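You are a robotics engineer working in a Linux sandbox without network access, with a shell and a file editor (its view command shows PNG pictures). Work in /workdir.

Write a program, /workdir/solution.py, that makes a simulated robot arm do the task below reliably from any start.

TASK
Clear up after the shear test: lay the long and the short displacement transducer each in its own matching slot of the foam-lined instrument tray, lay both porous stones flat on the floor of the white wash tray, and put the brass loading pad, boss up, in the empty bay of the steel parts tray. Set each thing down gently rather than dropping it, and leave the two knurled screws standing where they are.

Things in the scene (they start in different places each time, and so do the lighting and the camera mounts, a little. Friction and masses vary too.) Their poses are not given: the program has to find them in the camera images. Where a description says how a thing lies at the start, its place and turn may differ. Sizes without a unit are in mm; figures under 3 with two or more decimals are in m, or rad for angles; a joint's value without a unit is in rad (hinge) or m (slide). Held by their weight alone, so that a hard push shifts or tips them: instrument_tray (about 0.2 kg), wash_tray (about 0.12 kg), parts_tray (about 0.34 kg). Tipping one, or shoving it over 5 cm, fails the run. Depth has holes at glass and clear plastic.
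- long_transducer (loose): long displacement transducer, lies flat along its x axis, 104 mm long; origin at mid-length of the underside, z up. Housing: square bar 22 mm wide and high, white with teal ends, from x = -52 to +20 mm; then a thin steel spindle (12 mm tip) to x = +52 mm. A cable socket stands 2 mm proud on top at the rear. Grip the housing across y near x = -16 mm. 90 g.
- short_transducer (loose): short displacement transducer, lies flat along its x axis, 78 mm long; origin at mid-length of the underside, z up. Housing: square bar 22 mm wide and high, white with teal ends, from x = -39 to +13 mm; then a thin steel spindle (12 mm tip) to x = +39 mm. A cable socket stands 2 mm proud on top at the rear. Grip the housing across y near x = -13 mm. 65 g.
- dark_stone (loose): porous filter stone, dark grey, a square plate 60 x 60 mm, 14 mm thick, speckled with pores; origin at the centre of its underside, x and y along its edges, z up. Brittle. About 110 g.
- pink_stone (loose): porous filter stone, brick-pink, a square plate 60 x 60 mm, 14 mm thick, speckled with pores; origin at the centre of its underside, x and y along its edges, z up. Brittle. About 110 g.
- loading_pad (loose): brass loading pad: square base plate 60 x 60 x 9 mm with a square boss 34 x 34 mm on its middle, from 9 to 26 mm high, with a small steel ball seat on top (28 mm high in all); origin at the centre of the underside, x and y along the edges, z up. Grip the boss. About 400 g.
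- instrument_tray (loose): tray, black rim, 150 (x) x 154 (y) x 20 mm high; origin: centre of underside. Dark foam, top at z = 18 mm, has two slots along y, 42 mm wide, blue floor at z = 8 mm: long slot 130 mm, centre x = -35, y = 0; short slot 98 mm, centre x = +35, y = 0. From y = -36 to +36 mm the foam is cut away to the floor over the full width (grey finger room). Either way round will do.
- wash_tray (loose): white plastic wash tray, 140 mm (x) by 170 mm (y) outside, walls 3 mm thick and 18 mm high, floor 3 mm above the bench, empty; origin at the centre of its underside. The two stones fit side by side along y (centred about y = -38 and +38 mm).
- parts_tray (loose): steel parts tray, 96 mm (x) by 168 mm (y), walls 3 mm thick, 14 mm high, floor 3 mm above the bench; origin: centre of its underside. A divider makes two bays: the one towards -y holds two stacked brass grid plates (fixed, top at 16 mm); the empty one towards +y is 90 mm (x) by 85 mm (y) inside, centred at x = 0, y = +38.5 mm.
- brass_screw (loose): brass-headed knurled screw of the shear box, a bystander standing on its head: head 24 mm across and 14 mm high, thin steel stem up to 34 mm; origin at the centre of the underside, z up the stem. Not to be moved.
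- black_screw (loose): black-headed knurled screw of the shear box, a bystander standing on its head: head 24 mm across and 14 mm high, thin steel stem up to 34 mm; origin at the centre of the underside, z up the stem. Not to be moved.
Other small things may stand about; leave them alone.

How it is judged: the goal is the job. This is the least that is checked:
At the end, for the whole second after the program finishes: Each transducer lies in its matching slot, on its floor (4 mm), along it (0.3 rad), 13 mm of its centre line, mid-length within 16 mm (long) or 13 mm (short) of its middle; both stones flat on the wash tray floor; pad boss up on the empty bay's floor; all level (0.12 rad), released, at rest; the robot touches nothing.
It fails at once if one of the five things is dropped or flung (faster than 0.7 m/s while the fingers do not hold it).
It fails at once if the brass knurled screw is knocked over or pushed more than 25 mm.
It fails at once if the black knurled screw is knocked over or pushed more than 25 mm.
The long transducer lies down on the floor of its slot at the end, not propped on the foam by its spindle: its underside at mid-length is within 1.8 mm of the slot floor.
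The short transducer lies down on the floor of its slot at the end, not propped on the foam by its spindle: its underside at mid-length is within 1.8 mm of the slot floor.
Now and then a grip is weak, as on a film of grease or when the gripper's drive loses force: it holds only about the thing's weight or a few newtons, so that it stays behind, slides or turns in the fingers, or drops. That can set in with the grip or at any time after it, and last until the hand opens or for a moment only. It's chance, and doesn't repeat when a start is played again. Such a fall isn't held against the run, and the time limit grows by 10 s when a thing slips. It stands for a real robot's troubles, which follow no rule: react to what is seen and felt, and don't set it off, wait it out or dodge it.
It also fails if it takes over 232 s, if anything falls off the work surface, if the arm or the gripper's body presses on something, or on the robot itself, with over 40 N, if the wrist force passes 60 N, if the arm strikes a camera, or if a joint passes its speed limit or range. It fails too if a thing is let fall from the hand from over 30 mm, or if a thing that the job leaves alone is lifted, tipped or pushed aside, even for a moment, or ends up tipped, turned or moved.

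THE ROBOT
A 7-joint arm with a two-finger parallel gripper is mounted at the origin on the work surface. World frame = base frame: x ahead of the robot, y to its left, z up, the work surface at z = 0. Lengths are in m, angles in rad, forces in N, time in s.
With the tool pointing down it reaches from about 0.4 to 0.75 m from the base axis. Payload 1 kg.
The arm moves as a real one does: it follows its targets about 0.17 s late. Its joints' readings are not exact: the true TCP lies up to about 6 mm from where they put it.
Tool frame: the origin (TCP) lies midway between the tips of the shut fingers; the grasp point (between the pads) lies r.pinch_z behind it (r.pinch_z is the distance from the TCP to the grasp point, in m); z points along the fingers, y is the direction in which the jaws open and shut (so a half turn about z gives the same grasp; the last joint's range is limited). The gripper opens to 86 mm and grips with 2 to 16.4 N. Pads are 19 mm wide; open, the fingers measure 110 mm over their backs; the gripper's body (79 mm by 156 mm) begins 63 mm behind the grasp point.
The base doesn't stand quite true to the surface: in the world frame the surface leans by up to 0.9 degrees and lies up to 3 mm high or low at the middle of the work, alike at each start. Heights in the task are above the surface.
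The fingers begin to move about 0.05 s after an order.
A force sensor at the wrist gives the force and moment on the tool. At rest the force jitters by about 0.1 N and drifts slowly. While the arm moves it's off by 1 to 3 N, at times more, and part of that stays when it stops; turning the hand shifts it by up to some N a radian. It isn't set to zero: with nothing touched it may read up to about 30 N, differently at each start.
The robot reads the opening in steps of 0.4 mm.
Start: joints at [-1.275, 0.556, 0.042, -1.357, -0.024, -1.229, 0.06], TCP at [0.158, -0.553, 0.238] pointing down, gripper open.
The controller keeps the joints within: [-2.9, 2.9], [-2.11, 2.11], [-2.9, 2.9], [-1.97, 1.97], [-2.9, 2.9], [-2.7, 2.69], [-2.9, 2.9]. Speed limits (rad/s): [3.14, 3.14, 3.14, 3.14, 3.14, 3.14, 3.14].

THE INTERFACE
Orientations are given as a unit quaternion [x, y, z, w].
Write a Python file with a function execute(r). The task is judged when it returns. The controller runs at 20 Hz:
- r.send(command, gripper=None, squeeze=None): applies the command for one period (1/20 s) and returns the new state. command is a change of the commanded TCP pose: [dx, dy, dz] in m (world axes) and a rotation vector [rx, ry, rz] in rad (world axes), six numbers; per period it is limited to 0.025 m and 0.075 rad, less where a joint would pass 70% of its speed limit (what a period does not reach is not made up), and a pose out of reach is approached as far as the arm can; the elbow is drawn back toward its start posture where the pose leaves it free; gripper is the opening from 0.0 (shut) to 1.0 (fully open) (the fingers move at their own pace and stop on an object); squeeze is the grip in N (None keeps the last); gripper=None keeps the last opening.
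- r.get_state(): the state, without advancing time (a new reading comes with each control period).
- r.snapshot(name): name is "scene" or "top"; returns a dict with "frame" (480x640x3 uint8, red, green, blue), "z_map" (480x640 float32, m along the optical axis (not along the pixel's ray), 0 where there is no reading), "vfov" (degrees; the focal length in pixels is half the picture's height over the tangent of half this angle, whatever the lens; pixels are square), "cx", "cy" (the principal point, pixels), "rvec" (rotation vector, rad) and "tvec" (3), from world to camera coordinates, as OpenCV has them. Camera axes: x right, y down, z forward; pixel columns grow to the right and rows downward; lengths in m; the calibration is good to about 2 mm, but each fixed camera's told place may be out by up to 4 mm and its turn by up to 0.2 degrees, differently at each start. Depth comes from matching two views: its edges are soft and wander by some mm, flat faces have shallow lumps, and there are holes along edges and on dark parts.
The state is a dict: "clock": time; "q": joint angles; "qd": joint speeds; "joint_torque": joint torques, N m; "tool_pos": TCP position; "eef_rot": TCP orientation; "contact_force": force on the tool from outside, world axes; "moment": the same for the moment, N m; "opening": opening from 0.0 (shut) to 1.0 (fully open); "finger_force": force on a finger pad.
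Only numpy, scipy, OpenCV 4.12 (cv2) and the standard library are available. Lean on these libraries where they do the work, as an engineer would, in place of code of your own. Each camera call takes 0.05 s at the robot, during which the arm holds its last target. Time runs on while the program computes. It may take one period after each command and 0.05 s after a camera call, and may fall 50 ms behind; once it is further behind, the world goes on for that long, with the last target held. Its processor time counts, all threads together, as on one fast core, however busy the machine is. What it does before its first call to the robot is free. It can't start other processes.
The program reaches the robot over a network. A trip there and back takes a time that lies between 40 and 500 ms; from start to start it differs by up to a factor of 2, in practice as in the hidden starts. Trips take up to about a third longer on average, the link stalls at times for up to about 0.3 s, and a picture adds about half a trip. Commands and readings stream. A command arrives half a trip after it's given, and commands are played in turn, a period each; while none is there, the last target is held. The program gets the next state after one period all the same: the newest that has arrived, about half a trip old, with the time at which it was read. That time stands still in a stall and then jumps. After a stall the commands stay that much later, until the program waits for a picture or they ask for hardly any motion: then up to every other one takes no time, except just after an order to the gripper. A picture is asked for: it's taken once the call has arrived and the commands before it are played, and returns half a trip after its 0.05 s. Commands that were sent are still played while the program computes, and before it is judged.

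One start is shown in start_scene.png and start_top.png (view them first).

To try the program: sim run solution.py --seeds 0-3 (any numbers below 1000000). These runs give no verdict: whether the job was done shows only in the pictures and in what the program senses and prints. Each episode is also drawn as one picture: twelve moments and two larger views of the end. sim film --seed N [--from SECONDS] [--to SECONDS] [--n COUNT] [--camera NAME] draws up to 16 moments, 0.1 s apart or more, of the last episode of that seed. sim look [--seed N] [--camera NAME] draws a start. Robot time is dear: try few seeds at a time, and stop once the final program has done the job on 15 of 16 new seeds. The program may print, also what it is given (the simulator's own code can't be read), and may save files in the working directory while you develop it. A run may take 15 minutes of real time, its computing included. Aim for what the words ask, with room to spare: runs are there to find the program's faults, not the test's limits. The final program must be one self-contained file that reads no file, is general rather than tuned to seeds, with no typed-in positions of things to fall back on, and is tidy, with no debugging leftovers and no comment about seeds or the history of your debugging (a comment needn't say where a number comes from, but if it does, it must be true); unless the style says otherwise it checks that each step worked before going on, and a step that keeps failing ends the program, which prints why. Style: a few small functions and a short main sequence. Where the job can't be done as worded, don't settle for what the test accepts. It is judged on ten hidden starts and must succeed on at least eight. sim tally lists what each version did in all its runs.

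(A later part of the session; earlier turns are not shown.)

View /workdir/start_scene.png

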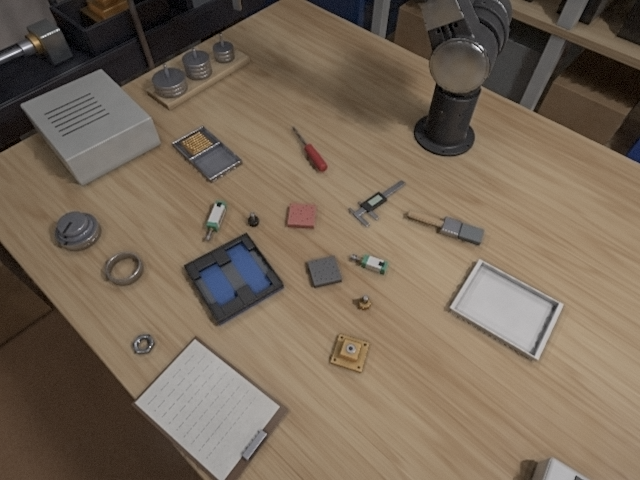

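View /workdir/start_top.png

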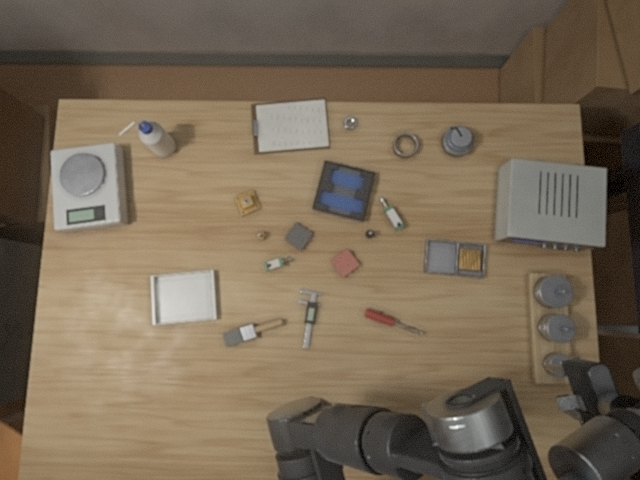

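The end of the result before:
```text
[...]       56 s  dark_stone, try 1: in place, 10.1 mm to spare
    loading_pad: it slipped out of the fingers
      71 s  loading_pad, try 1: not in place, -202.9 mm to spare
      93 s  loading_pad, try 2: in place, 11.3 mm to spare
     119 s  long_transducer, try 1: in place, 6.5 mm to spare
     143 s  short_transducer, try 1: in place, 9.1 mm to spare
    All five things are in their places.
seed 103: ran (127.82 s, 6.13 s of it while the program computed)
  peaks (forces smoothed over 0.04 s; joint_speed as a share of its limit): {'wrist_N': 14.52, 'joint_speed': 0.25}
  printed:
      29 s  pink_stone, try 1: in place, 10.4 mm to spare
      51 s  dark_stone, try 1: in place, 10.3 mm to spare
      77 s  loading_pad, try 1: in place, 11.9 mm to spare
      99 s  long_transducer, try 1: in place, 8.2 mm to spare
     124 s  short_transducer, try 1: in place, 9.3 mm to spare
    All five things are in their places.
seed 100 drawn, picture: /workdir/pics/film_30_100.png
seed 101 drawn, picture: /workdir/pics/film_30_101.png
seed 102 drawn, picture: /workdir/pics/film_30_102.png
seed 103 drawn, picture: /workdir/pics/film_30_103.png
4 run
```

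```bash
cd /workdir; sim run solution.py --seeds 104-109
```

View /workdir/pics/film_30_102.png

```text
seed 104: ran (118.92 s, 4.42 s of it while the program computed)
  peaks (forces smoothed over 0.04 s; joint_speed as a share of its limit): {'wrist_N': 12.81, 'joint_speed': 0.32}
  printed:
      26 s  pink_stone, try 1: in place, 11.6 mm to spare
      47 s  dark_stone, try 1: in place, 9.4 mm to spare
      70 s  loading_pad, try 1: in place, 10.7 mm to spare
      94 s  long_transducer, try 1: in place, 9.0 mm to spare
     116 s  short_transducer, try 1: in place, 9.1 mm to spare
    All five things are in their places.
seed 105: ran (122.39 s, 4.41 s of it while the program computed)
  peaks (forces smoothed over 0.04 s; joint_speed as a share of its limit): {'wrist_N': 12.1, 'joint_speed': 0.26}
  printed:
      29 s  pink_stone, try 1: in place, 10.7 mm to spare
      49 s  dark_stone, try 1: in place, 11.8 mm to spare
      72 s  loading_pad, try 1: in place, 10.1 mm to spare
      97 s  long_transducer, try 1: in place, 9.3 mm to spare
     119 s  short_transducer, try 1: in place, 8.0 mm to spare
    All five things are in their places.
seed 106: ran (131.97 s, 4.08 s of it while the program computed)
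  peaks (forces smoothed over 0.04 s; joint_speed as a share of its limit): {'wrist_N': 10.39, 'joint_speed': 0.45}
  printed:
      29 s  pink_stone, try 1: in place, 10.9 mm to spare
      53 s  dark_stone, try 1: in place, 10.8 mm to spare
      77 s  loading_pad, try 1: in place, 10.3 mm to spare
     102 s  long_transducer, try 1: in place, 8.5 mm to spare
     129 s  short_transducer, try 1: in place, 8.1 mm to spare
    All five things are in their places.
seed 107: ran (128.86 s, 4.62 s of it while the program computed)
  peaks (forces smoothed over 0.04 s; joint_speed as a share of its limit): {'wrist_N': 12.24, 'joint_speed': 0.46}
  printed:
      31 s  pink_stone, try 1: in place, 11.1 mm to spare
      56 s  dark_stone, try 1: in place, 8.4 mm to spare
      77 s  loading_pad, try 1: in place, 12.2 mm to spare
     102 s  long_transducer, try 1: in place, 8.2 mm to spare
     125 s  short_transducer, try 1: in place, 9.0 mm to spare
    All five things are in their places.
seed 108: ran (141.8 s, 4.36 s of it while the program computed)
  peaks (forces smoothed over 0.04 s; joint_speed as a share of its limit): {'wrist_N': 12.79, 'joint_speed': 0.31}
  printed:
      28 s  pink_stone, try 1: in place, 11.0 mm to spare
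      55 s  dark_stone, try 1: in place, 11.0 mm to spare
      78 s  loading_pad, try 1: in place, 12.3 mm to spare
     100 s  long_transducer, try 1: in place, 8.9 mm to spare
    short_transducer: it slipped out of the fingers
     115 s  short_transducer, try 1: not in place, -192.3 mm to spare
     138 s  short_transducer, try 2: in place, 7.5 mm to spare
    All five things are in their places.
seed 109: ran (121.92 s, 4.58 s of it while the program computed)
  peaks (forces smoothed over 0.04 s; joint_speed as a share of its limit): {'wrist_N': 11.69, 'joint_speed': 0.27}
  printed:
      32 s  pink_stone, try 1: in place, 8.6 mm to spare
      52 s  dark_stone, try 1: in place, 11.1 mm to spare
      74 s  loading_pad, try 1: in place, 11.7 mm to spare
      96 s  long_transducer, try 1: in place, 8.4 mm to spare
     118 s  short_transducer, try 1: in place, 8.2 mm to spare
    All five things are in their places.
seed 104 drawn, picture: /workdir/pics/film_36_104.png
seed 105 drawn, picture: /workdir/pics/film_36_105.png
seed 106 drawn, picture: /workdir/pics/film_36_106.png
seed 107 drawn, picture: /workdir/pics/film_36_107.png
seed 108 drawn, picture: /workdir/pics/film_36_108.png
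seed 109 drawn, picture: /workdir/pics/film_36_109.png
6 run
```

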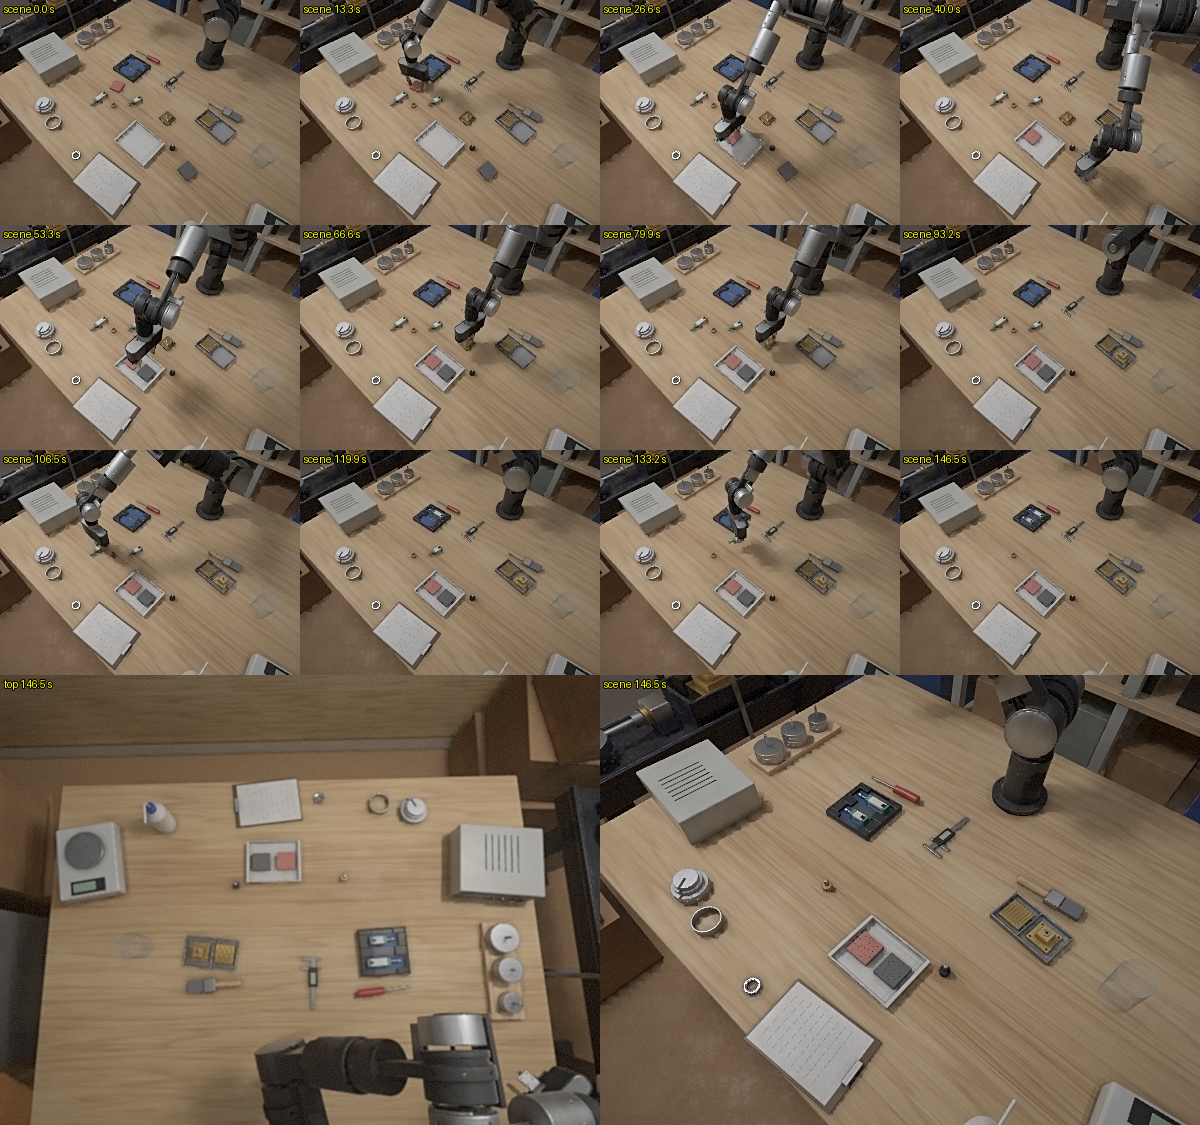

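```bash
cd /workdir; sim run solution.py --seeds 110-115; sim tally; python3 - <<'E'
import cv2,glob,numpy as np
fs=sorted(glob.glob('pics/film_*_1[01][0-9].png'),key=lambda f:f[-7:]);t=[]
for f in fs:
    im=cv2.imread(f)[675+95:675+345,100:500];im=cv2.resize(im,None,fx=1.4,fy=1.4,interpolation=cv2.INTER_CUBIC);cv2.putText(im,f[-7:-4],(5,20),0,.7,(0,255,255),2);t.append(im)
print(len(t));cv2.imwrite('a.png',np.vstack([np.hstack(t[i:i+4]) for i in range(0,16,4)]))
t=[cv2.resize(cv2.imread(f)[675+60:675+400,720:1200],None,fx=1.2,fy=1.2,interpolation=cv2.INTER_CUBIC) for f in fs];cv2.imwrite('b.png',np.vstack([np.hstack(t[i:i+4]) for i in range(0,16,4)]))
E
```

View /workdir/a.png

View /workdir/b.png

```text
seed 110: ran (119.49 s, 5.5 s of it while the program computed)
  peaks (forces smoothed over 0.04 s; joint_speed as a share of its limit): {'wrist_N': 18.03, 'joint_speed': 0.3}
  printed:
      29 s  pink_stone, try 1: in place, 11.3 mm to spare
      48 s  dark_stone, try 1: in place, 10.3 mm to spare
      72 s  loading_pad, try 1: in place, 12.2 mm to spare
      94 s  long_transducer, try 1: in place, 8.9 mm to spare
     116 s  short_transducer, try 1: in place, 8.0 mm to spare
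    All five things are in their places.
seed 111: ran (145.77 s, 5.56 s of it while the program computed)
  peaks (forces smoothed over 0.04 s; joint_speed as a share of its limit): {'wrist_N': 15.41, 'joint_speed': 0.36}
  printed:
      35 s  pink_stone, try 1: in place, 8.6 mm to spare
      59 s  dark_stone, try 1: in place, 10.6 mm to spare
      85 s  loading_pad, try 1: in place, 12.1 mm to spare
     115 s  long_transducer, try 1: in place, 8.1 mm to spare
     142 s  short_transducer, try 1: in place, 8.6 mm to spare
    All five things are in their places.
seed 112: ran (136.9 s, 5.19 s of it while the program computed)
  peaks (forces smoothed over 0.04 s; joint_speed as a share of its limit): {'wrist_N': 12.22, 'joint_speed': 0.38}
  printed:
      32 s  pink_stone, try 1: in place, 10.5 mm to spare
      56 s  dark_stone, try 1: in place, 11.2 mm to spare
      79 s  loading_pad, try 1: in place, 10.4 mm to spare
     106 s  long_transducer, try 1: in place, 8.8 mm to spare
     133 s  short_transducer, try 1: in place, 5.5 mm to spare
    All five things are in their places.
seed 113: ran (125.72 s, 4.57 s of it while the program computed)
  peaks (forces smoothed over 0.04 s; joint_speed as a share of its limit): {'wrist_N': 11.09, 'joint_speed': 0.32}
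  printed:
      30 s  pink_stone, try 1: in place, 10.2 mm to spare
      52 s  dark_stone, try 1: in place, 11.7 mm to spare
      73 s  loading_pad, try 1: in place, 11.5 mm to spare
      97 s  long_transducer, try 1: in place, 9.2 mm to spare
     122 s  short_transducer, try 1: in place, 9.4 mm to spare
    All five things are in their places.
seed 114: ran (160.71 s, 4.53 s of it while the program computed)
  peaks (forces smoothed over 0.04 s; joint_speed as a share of its limit): {'wrist_N': 10.76, 'joint_speed': 0.47}
  printed:
      33 s  pink_stone, try 1: in place, 11.3 mm to spare
      58 s  dark_stone, try 1: in place, 9.0 mm to spare
      83 s  loading_pad, try 1: in place, 10.1 mm to spare
     108 s  long_transducer, try 1: in place, 8.3 mm to spare
     136 s  short_transducer, try 1: not in place, 4.0 mm to spare
     157 s  short_transducer, try 2: in place, 8.2 mm to spare
    All five things are in their places.
seed 115: ran (118.97 s, 5.41 s of it while the program computed)
  peaks (forces smoothed over 0.04 s; joint_speed as a share of its limit): {'wrist_N': 11.39, 'joint_speed': 0.37}
  printed:
      25 s  pink_stone, try 1: in place, 10.9 mm to spare
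      49 s  dark_stone, try 1: in place, 11.0 mm to spare
      70 s  loading_pad, try 1: in place, 11.8 mm to spare
      93 s  long_transducer, try 1: in place, 8.3 mm to spare
     116 s  short_transducer, try 1: in place, 8.5 mm to spare
    All five things are in their places.
seed 110 drawn, picture: /workdir/pics/film_42_110.png
seed 111 drawn, picture: /workdir/pics/film_42_111.png
seed 112 drawn, picture: /workdir/pics/film_42_112.png
seed 113 drawn, picture: /workdir/pics/film_42_113.png
seed 114 drawn, picture: /workdir/pics/film_42_114.png
seed 115 drawn, picture: /workdir/pics/film_42_115.png
6 run
version 1, grab.py: 8 runs, on seeds 0-7; peak wrist force 0 N, highest fall 0 mm, largest shift of a thing to be left alone 0 mm
version 2, exp1.py: 1 runs, on seeds 0; peak wrist force 20 N, highest fall 0 mm, largest shift of a thing to be left alone 0 mm
version 3, try.py: 3 runs, on seeds 0-2; peak wrist force 18 N, highest fall 0 mm, largest shift of a thing to be left alone 0 mm
version 4, try.py: 4 runs, on seeds 3-6; peak wrist force 17 N, highest fall 0 mm, largest shift of a thing to be left alone 0 mm
version 5, try.py: 4 runs, on seeds 7-10; peak wrist force 18 N, highest fall 0 mm, largest shift of a thing to be left alone 0 mm
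version 6, inj1.py: 1 runs, on seeds 11; peak wrist force 9 N, highest fall 0 mm, largest shift of a thing to be left alone 0 mm
version 7, inj2.py: 1 runs, on seeds 12; peak wrist force 25 N, highest fall 0 mm, largest shift of a thing to be left alone 0 mm
version 8, inj1.py: 1 runs, on seeds 11; peak wrist force 12 N, highest fall 4 mm, largest shift of a thing to be left alone 0 mm
version 9, inj2.py: 1 runs, on seeds 12; peak wrist force 15 N, highest fall 0 mm, largest shift of a thing to be left alone 0 mm
version 10, inj2.py: 1 runs, on seeds 12; peak wrist force 34 N, highest fall 1 mm, largest shift of a thing to be left alone 0 mm
version 11, inj2.py: 1 runs, on seeds 13; peak wrist force 16 N, highest fall 0 mm, largest shift of a thing to be left alone 0 mm
version 12, solution.py as it stands: 16 runs, on seeds 100-115; peak wrist force 18 N, highest fall 0 mm, largest shift of a thing to be left alone 0 mm
16
```

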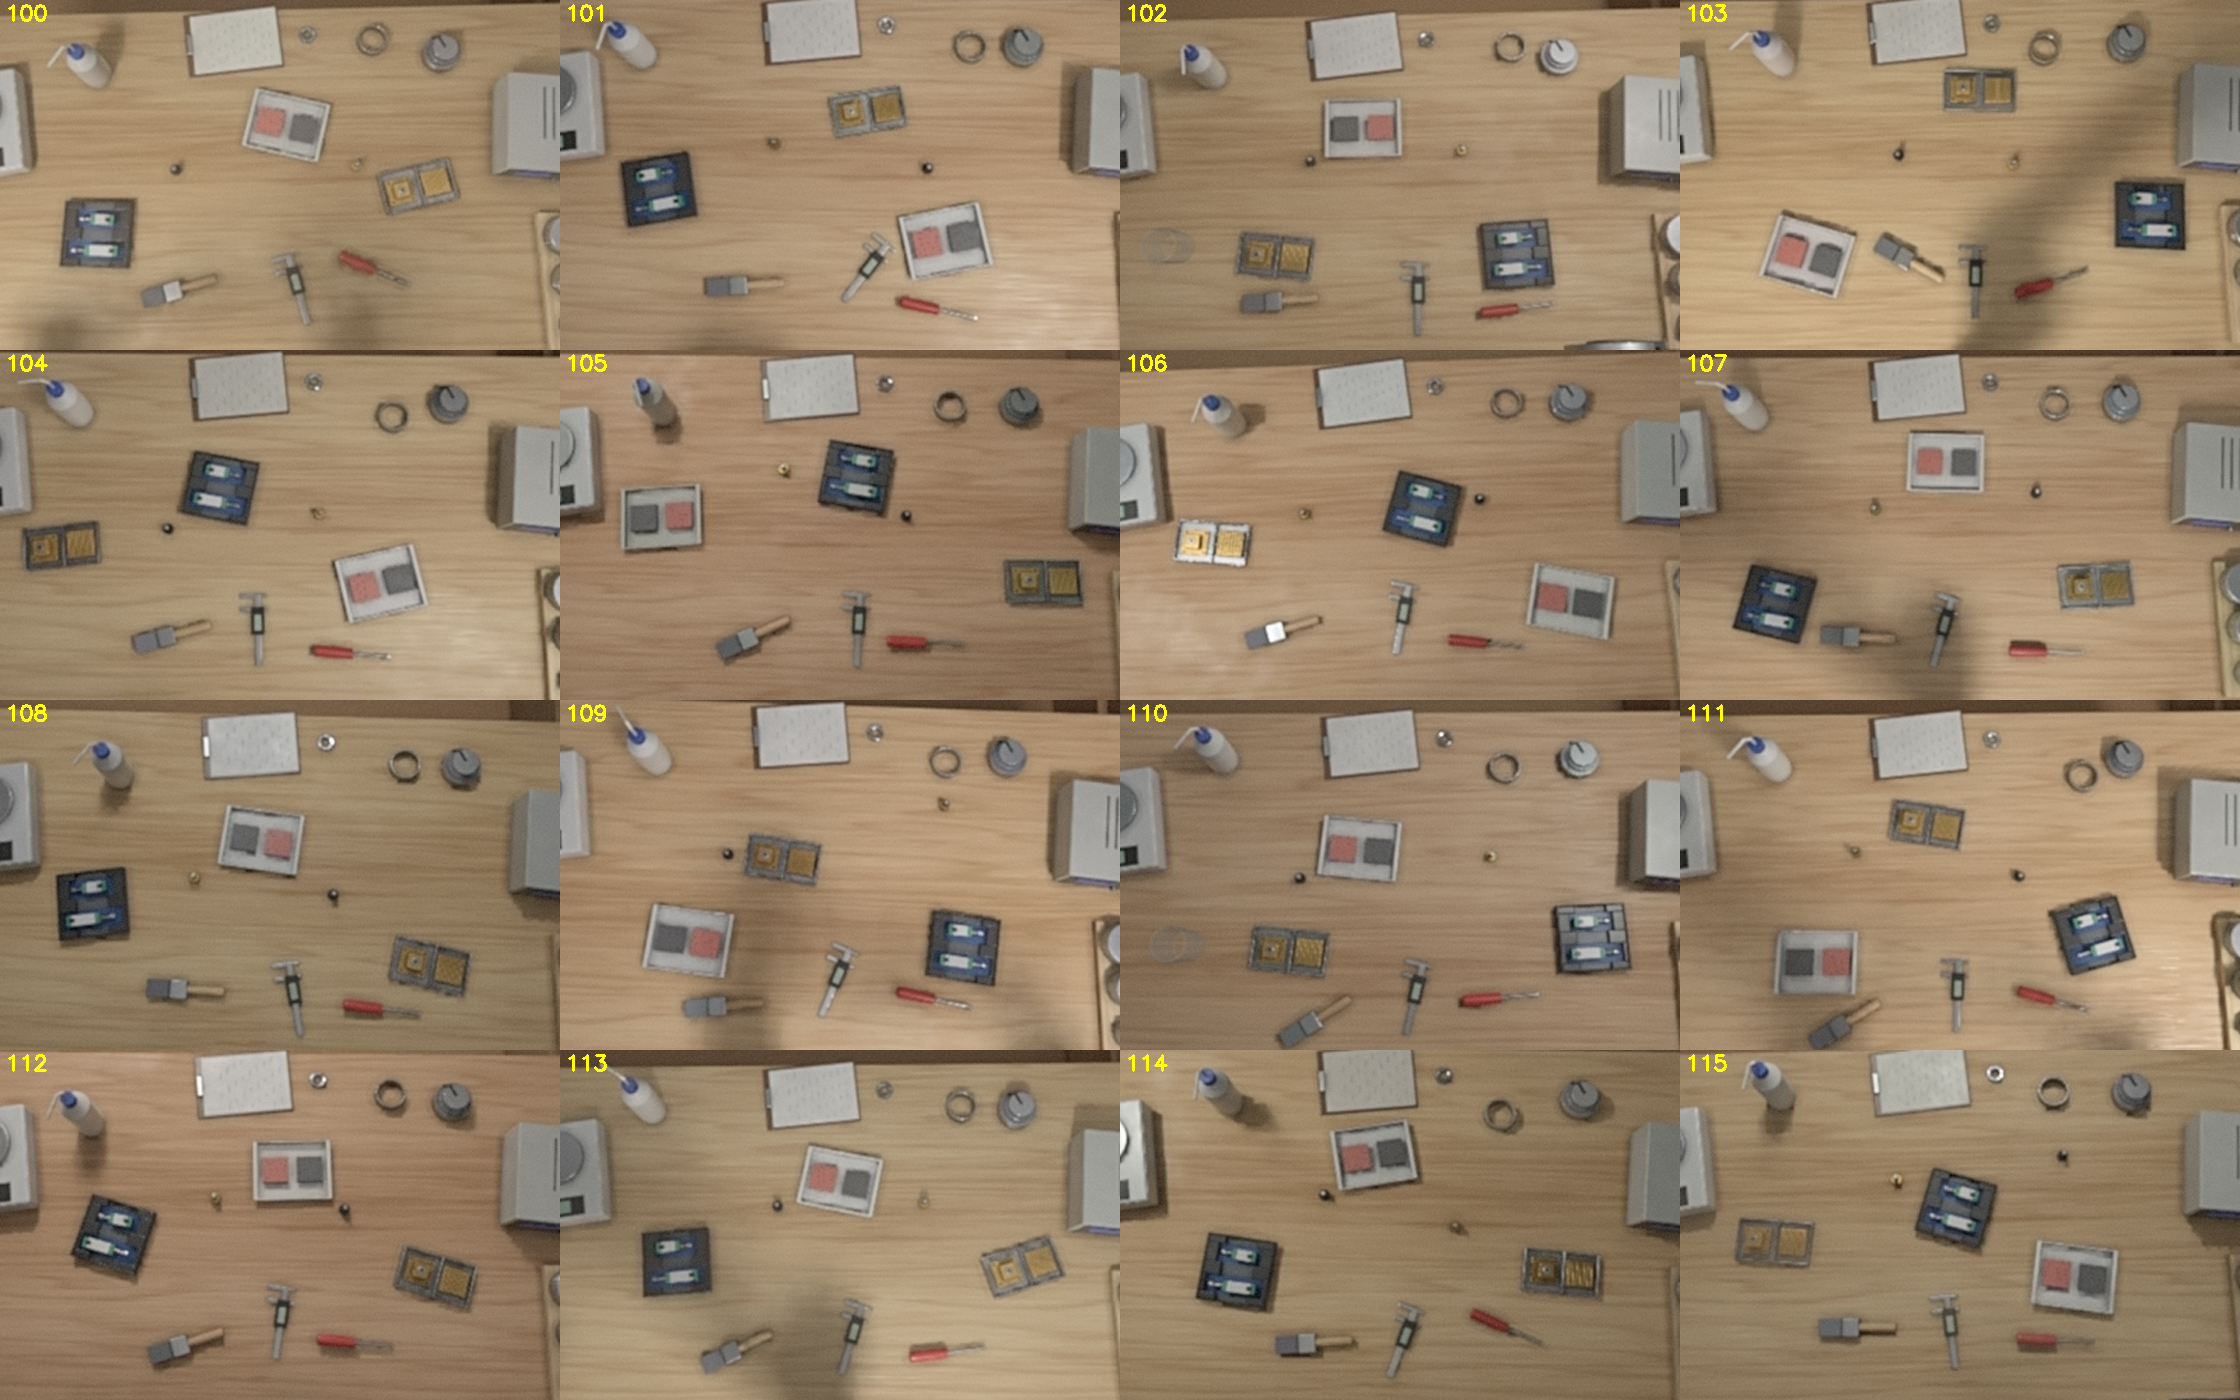

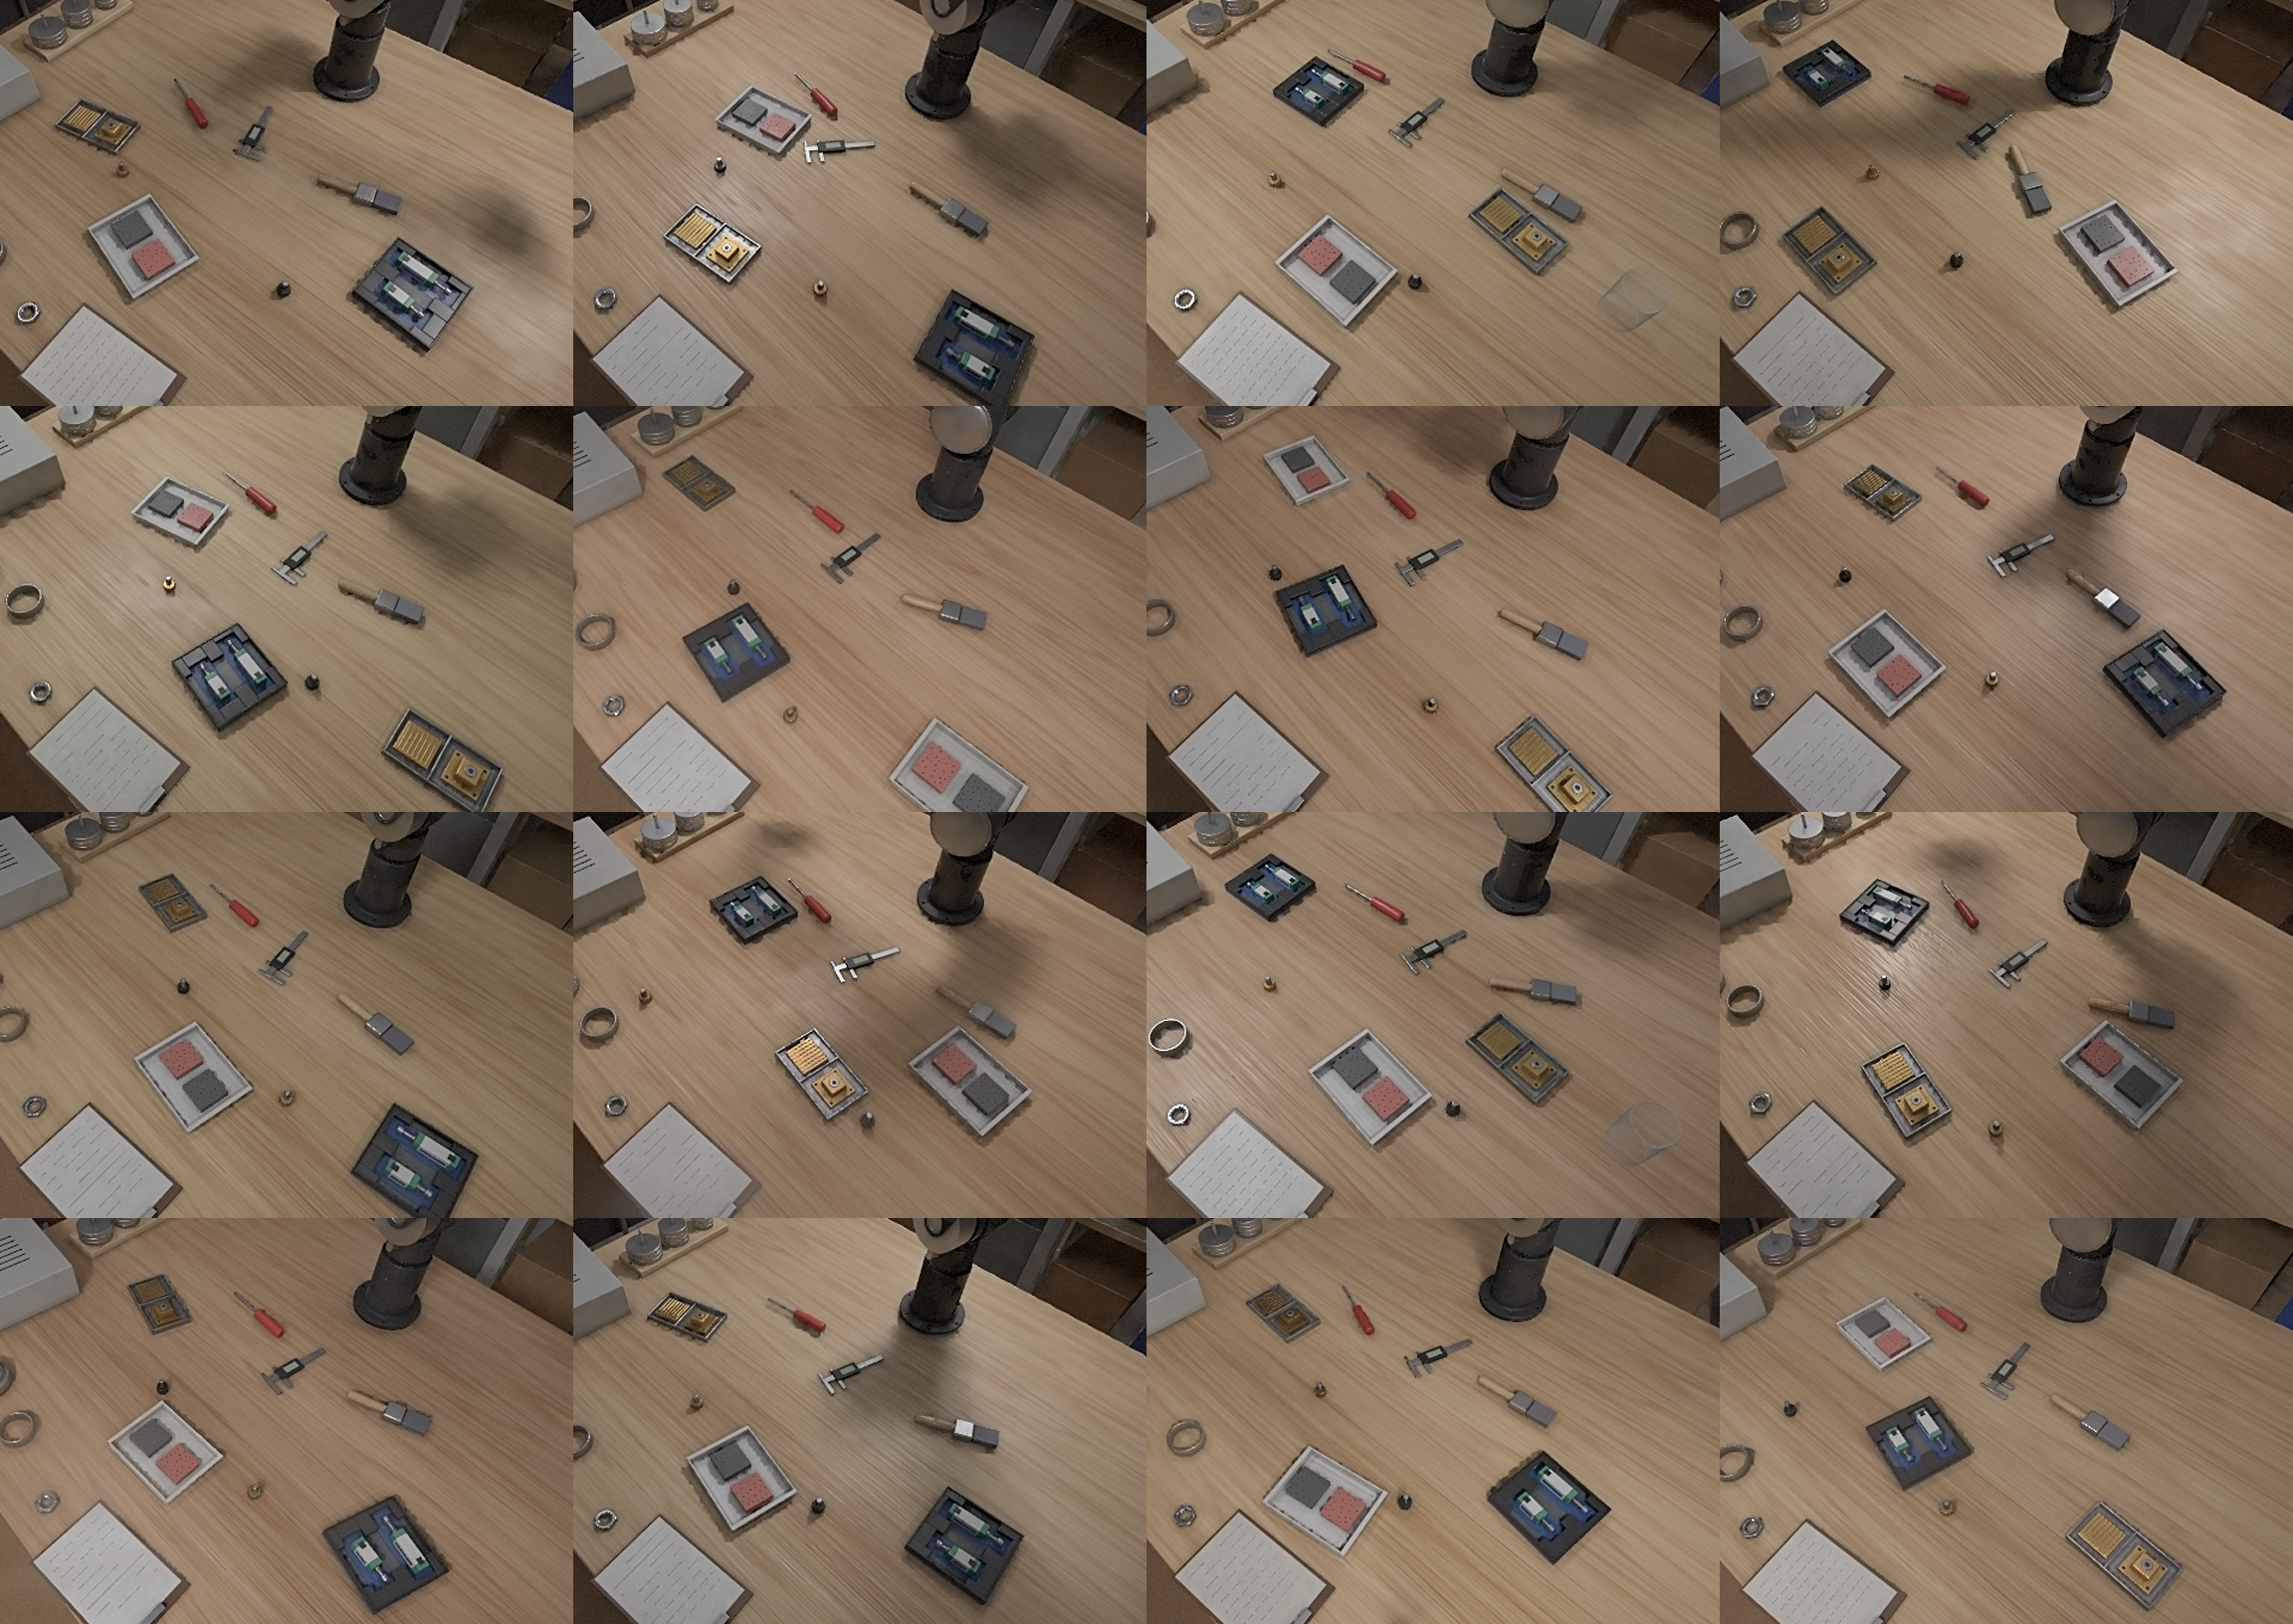

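```bash
cd /workdir && wc -l solution.py && python3 -c "import ast;ast.parse(open('solution.py').read());print('parses')" && grep -n -i -E "seed|debug|open\(" solution.py; sim tally | tail -40
```

```text
911 solution.py
parses
version 1, grab.py: 8 runs, on seeds 0-7; peak wrist force 0 N, highest fall 0 mm, largest shift of a thing to be left alone 0 mm
version 2, exp1.py: 1 runs, on seeds 0; peak wrist force 20 N, highest fall 0 mm, largest shift of a thing to be left alone 0 mm
version 3, try.py: 3 runs, on seeds 0-2; peak wrist force 18 N, highest fall 0 mm, largest shift of a thing to be left alone 0 mm
version 4, try.py: 4 runs, on seeds 3-6; peak wrist force 17 N, highest fall 0 mm, largest shift of a thing to be left alone 0 mm
version 5, try.py: 4 runs, on seeds 7-10; peak wrist force 18 N, highest fall 0 mm, largest shift of a thing to be left alone 0 mm
version 6, inj1.py: 1 runs, on seeds 11; peak wrist force 9 N, highest fall 0 mm, largest shift of a thing to be left alone 0 mm
version 7, inj2.py: 1 runs, on seeds 12; peak wrist force 25 N, highest fall 0 mm, largest shift of a thing to be left alone 0 mm
version 8, inj1.py: 1 runs, on seeds 11; peak wrist force 12 N, highest fall 4 mm, largest shift of a thing to be left alone 0 mm
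version 9, inj2.py: 1 runs, on seeds 12; peak wrist force 15 N, highest fall 0 mm, largest shift of a thing to be left alone 0 mm
version 10, inj2.py: 1 runs, on seeds 12; peak wrist force 34 N, highest fall 1 mm, largest shift of a thing to be left alone 0 mm
version 11, inj2.py: 1 runs, on seeds 13; peak wrist force 16 N, highest fall 0 mm, largest shift of a thing to be left alone 0 mm
version 12, solution.py as it stands: 16 runs, on seeds 100-115; peak wrist force 18 N, highest fall 0 mm, largest shift of a thing to be left alone 0 mm
```

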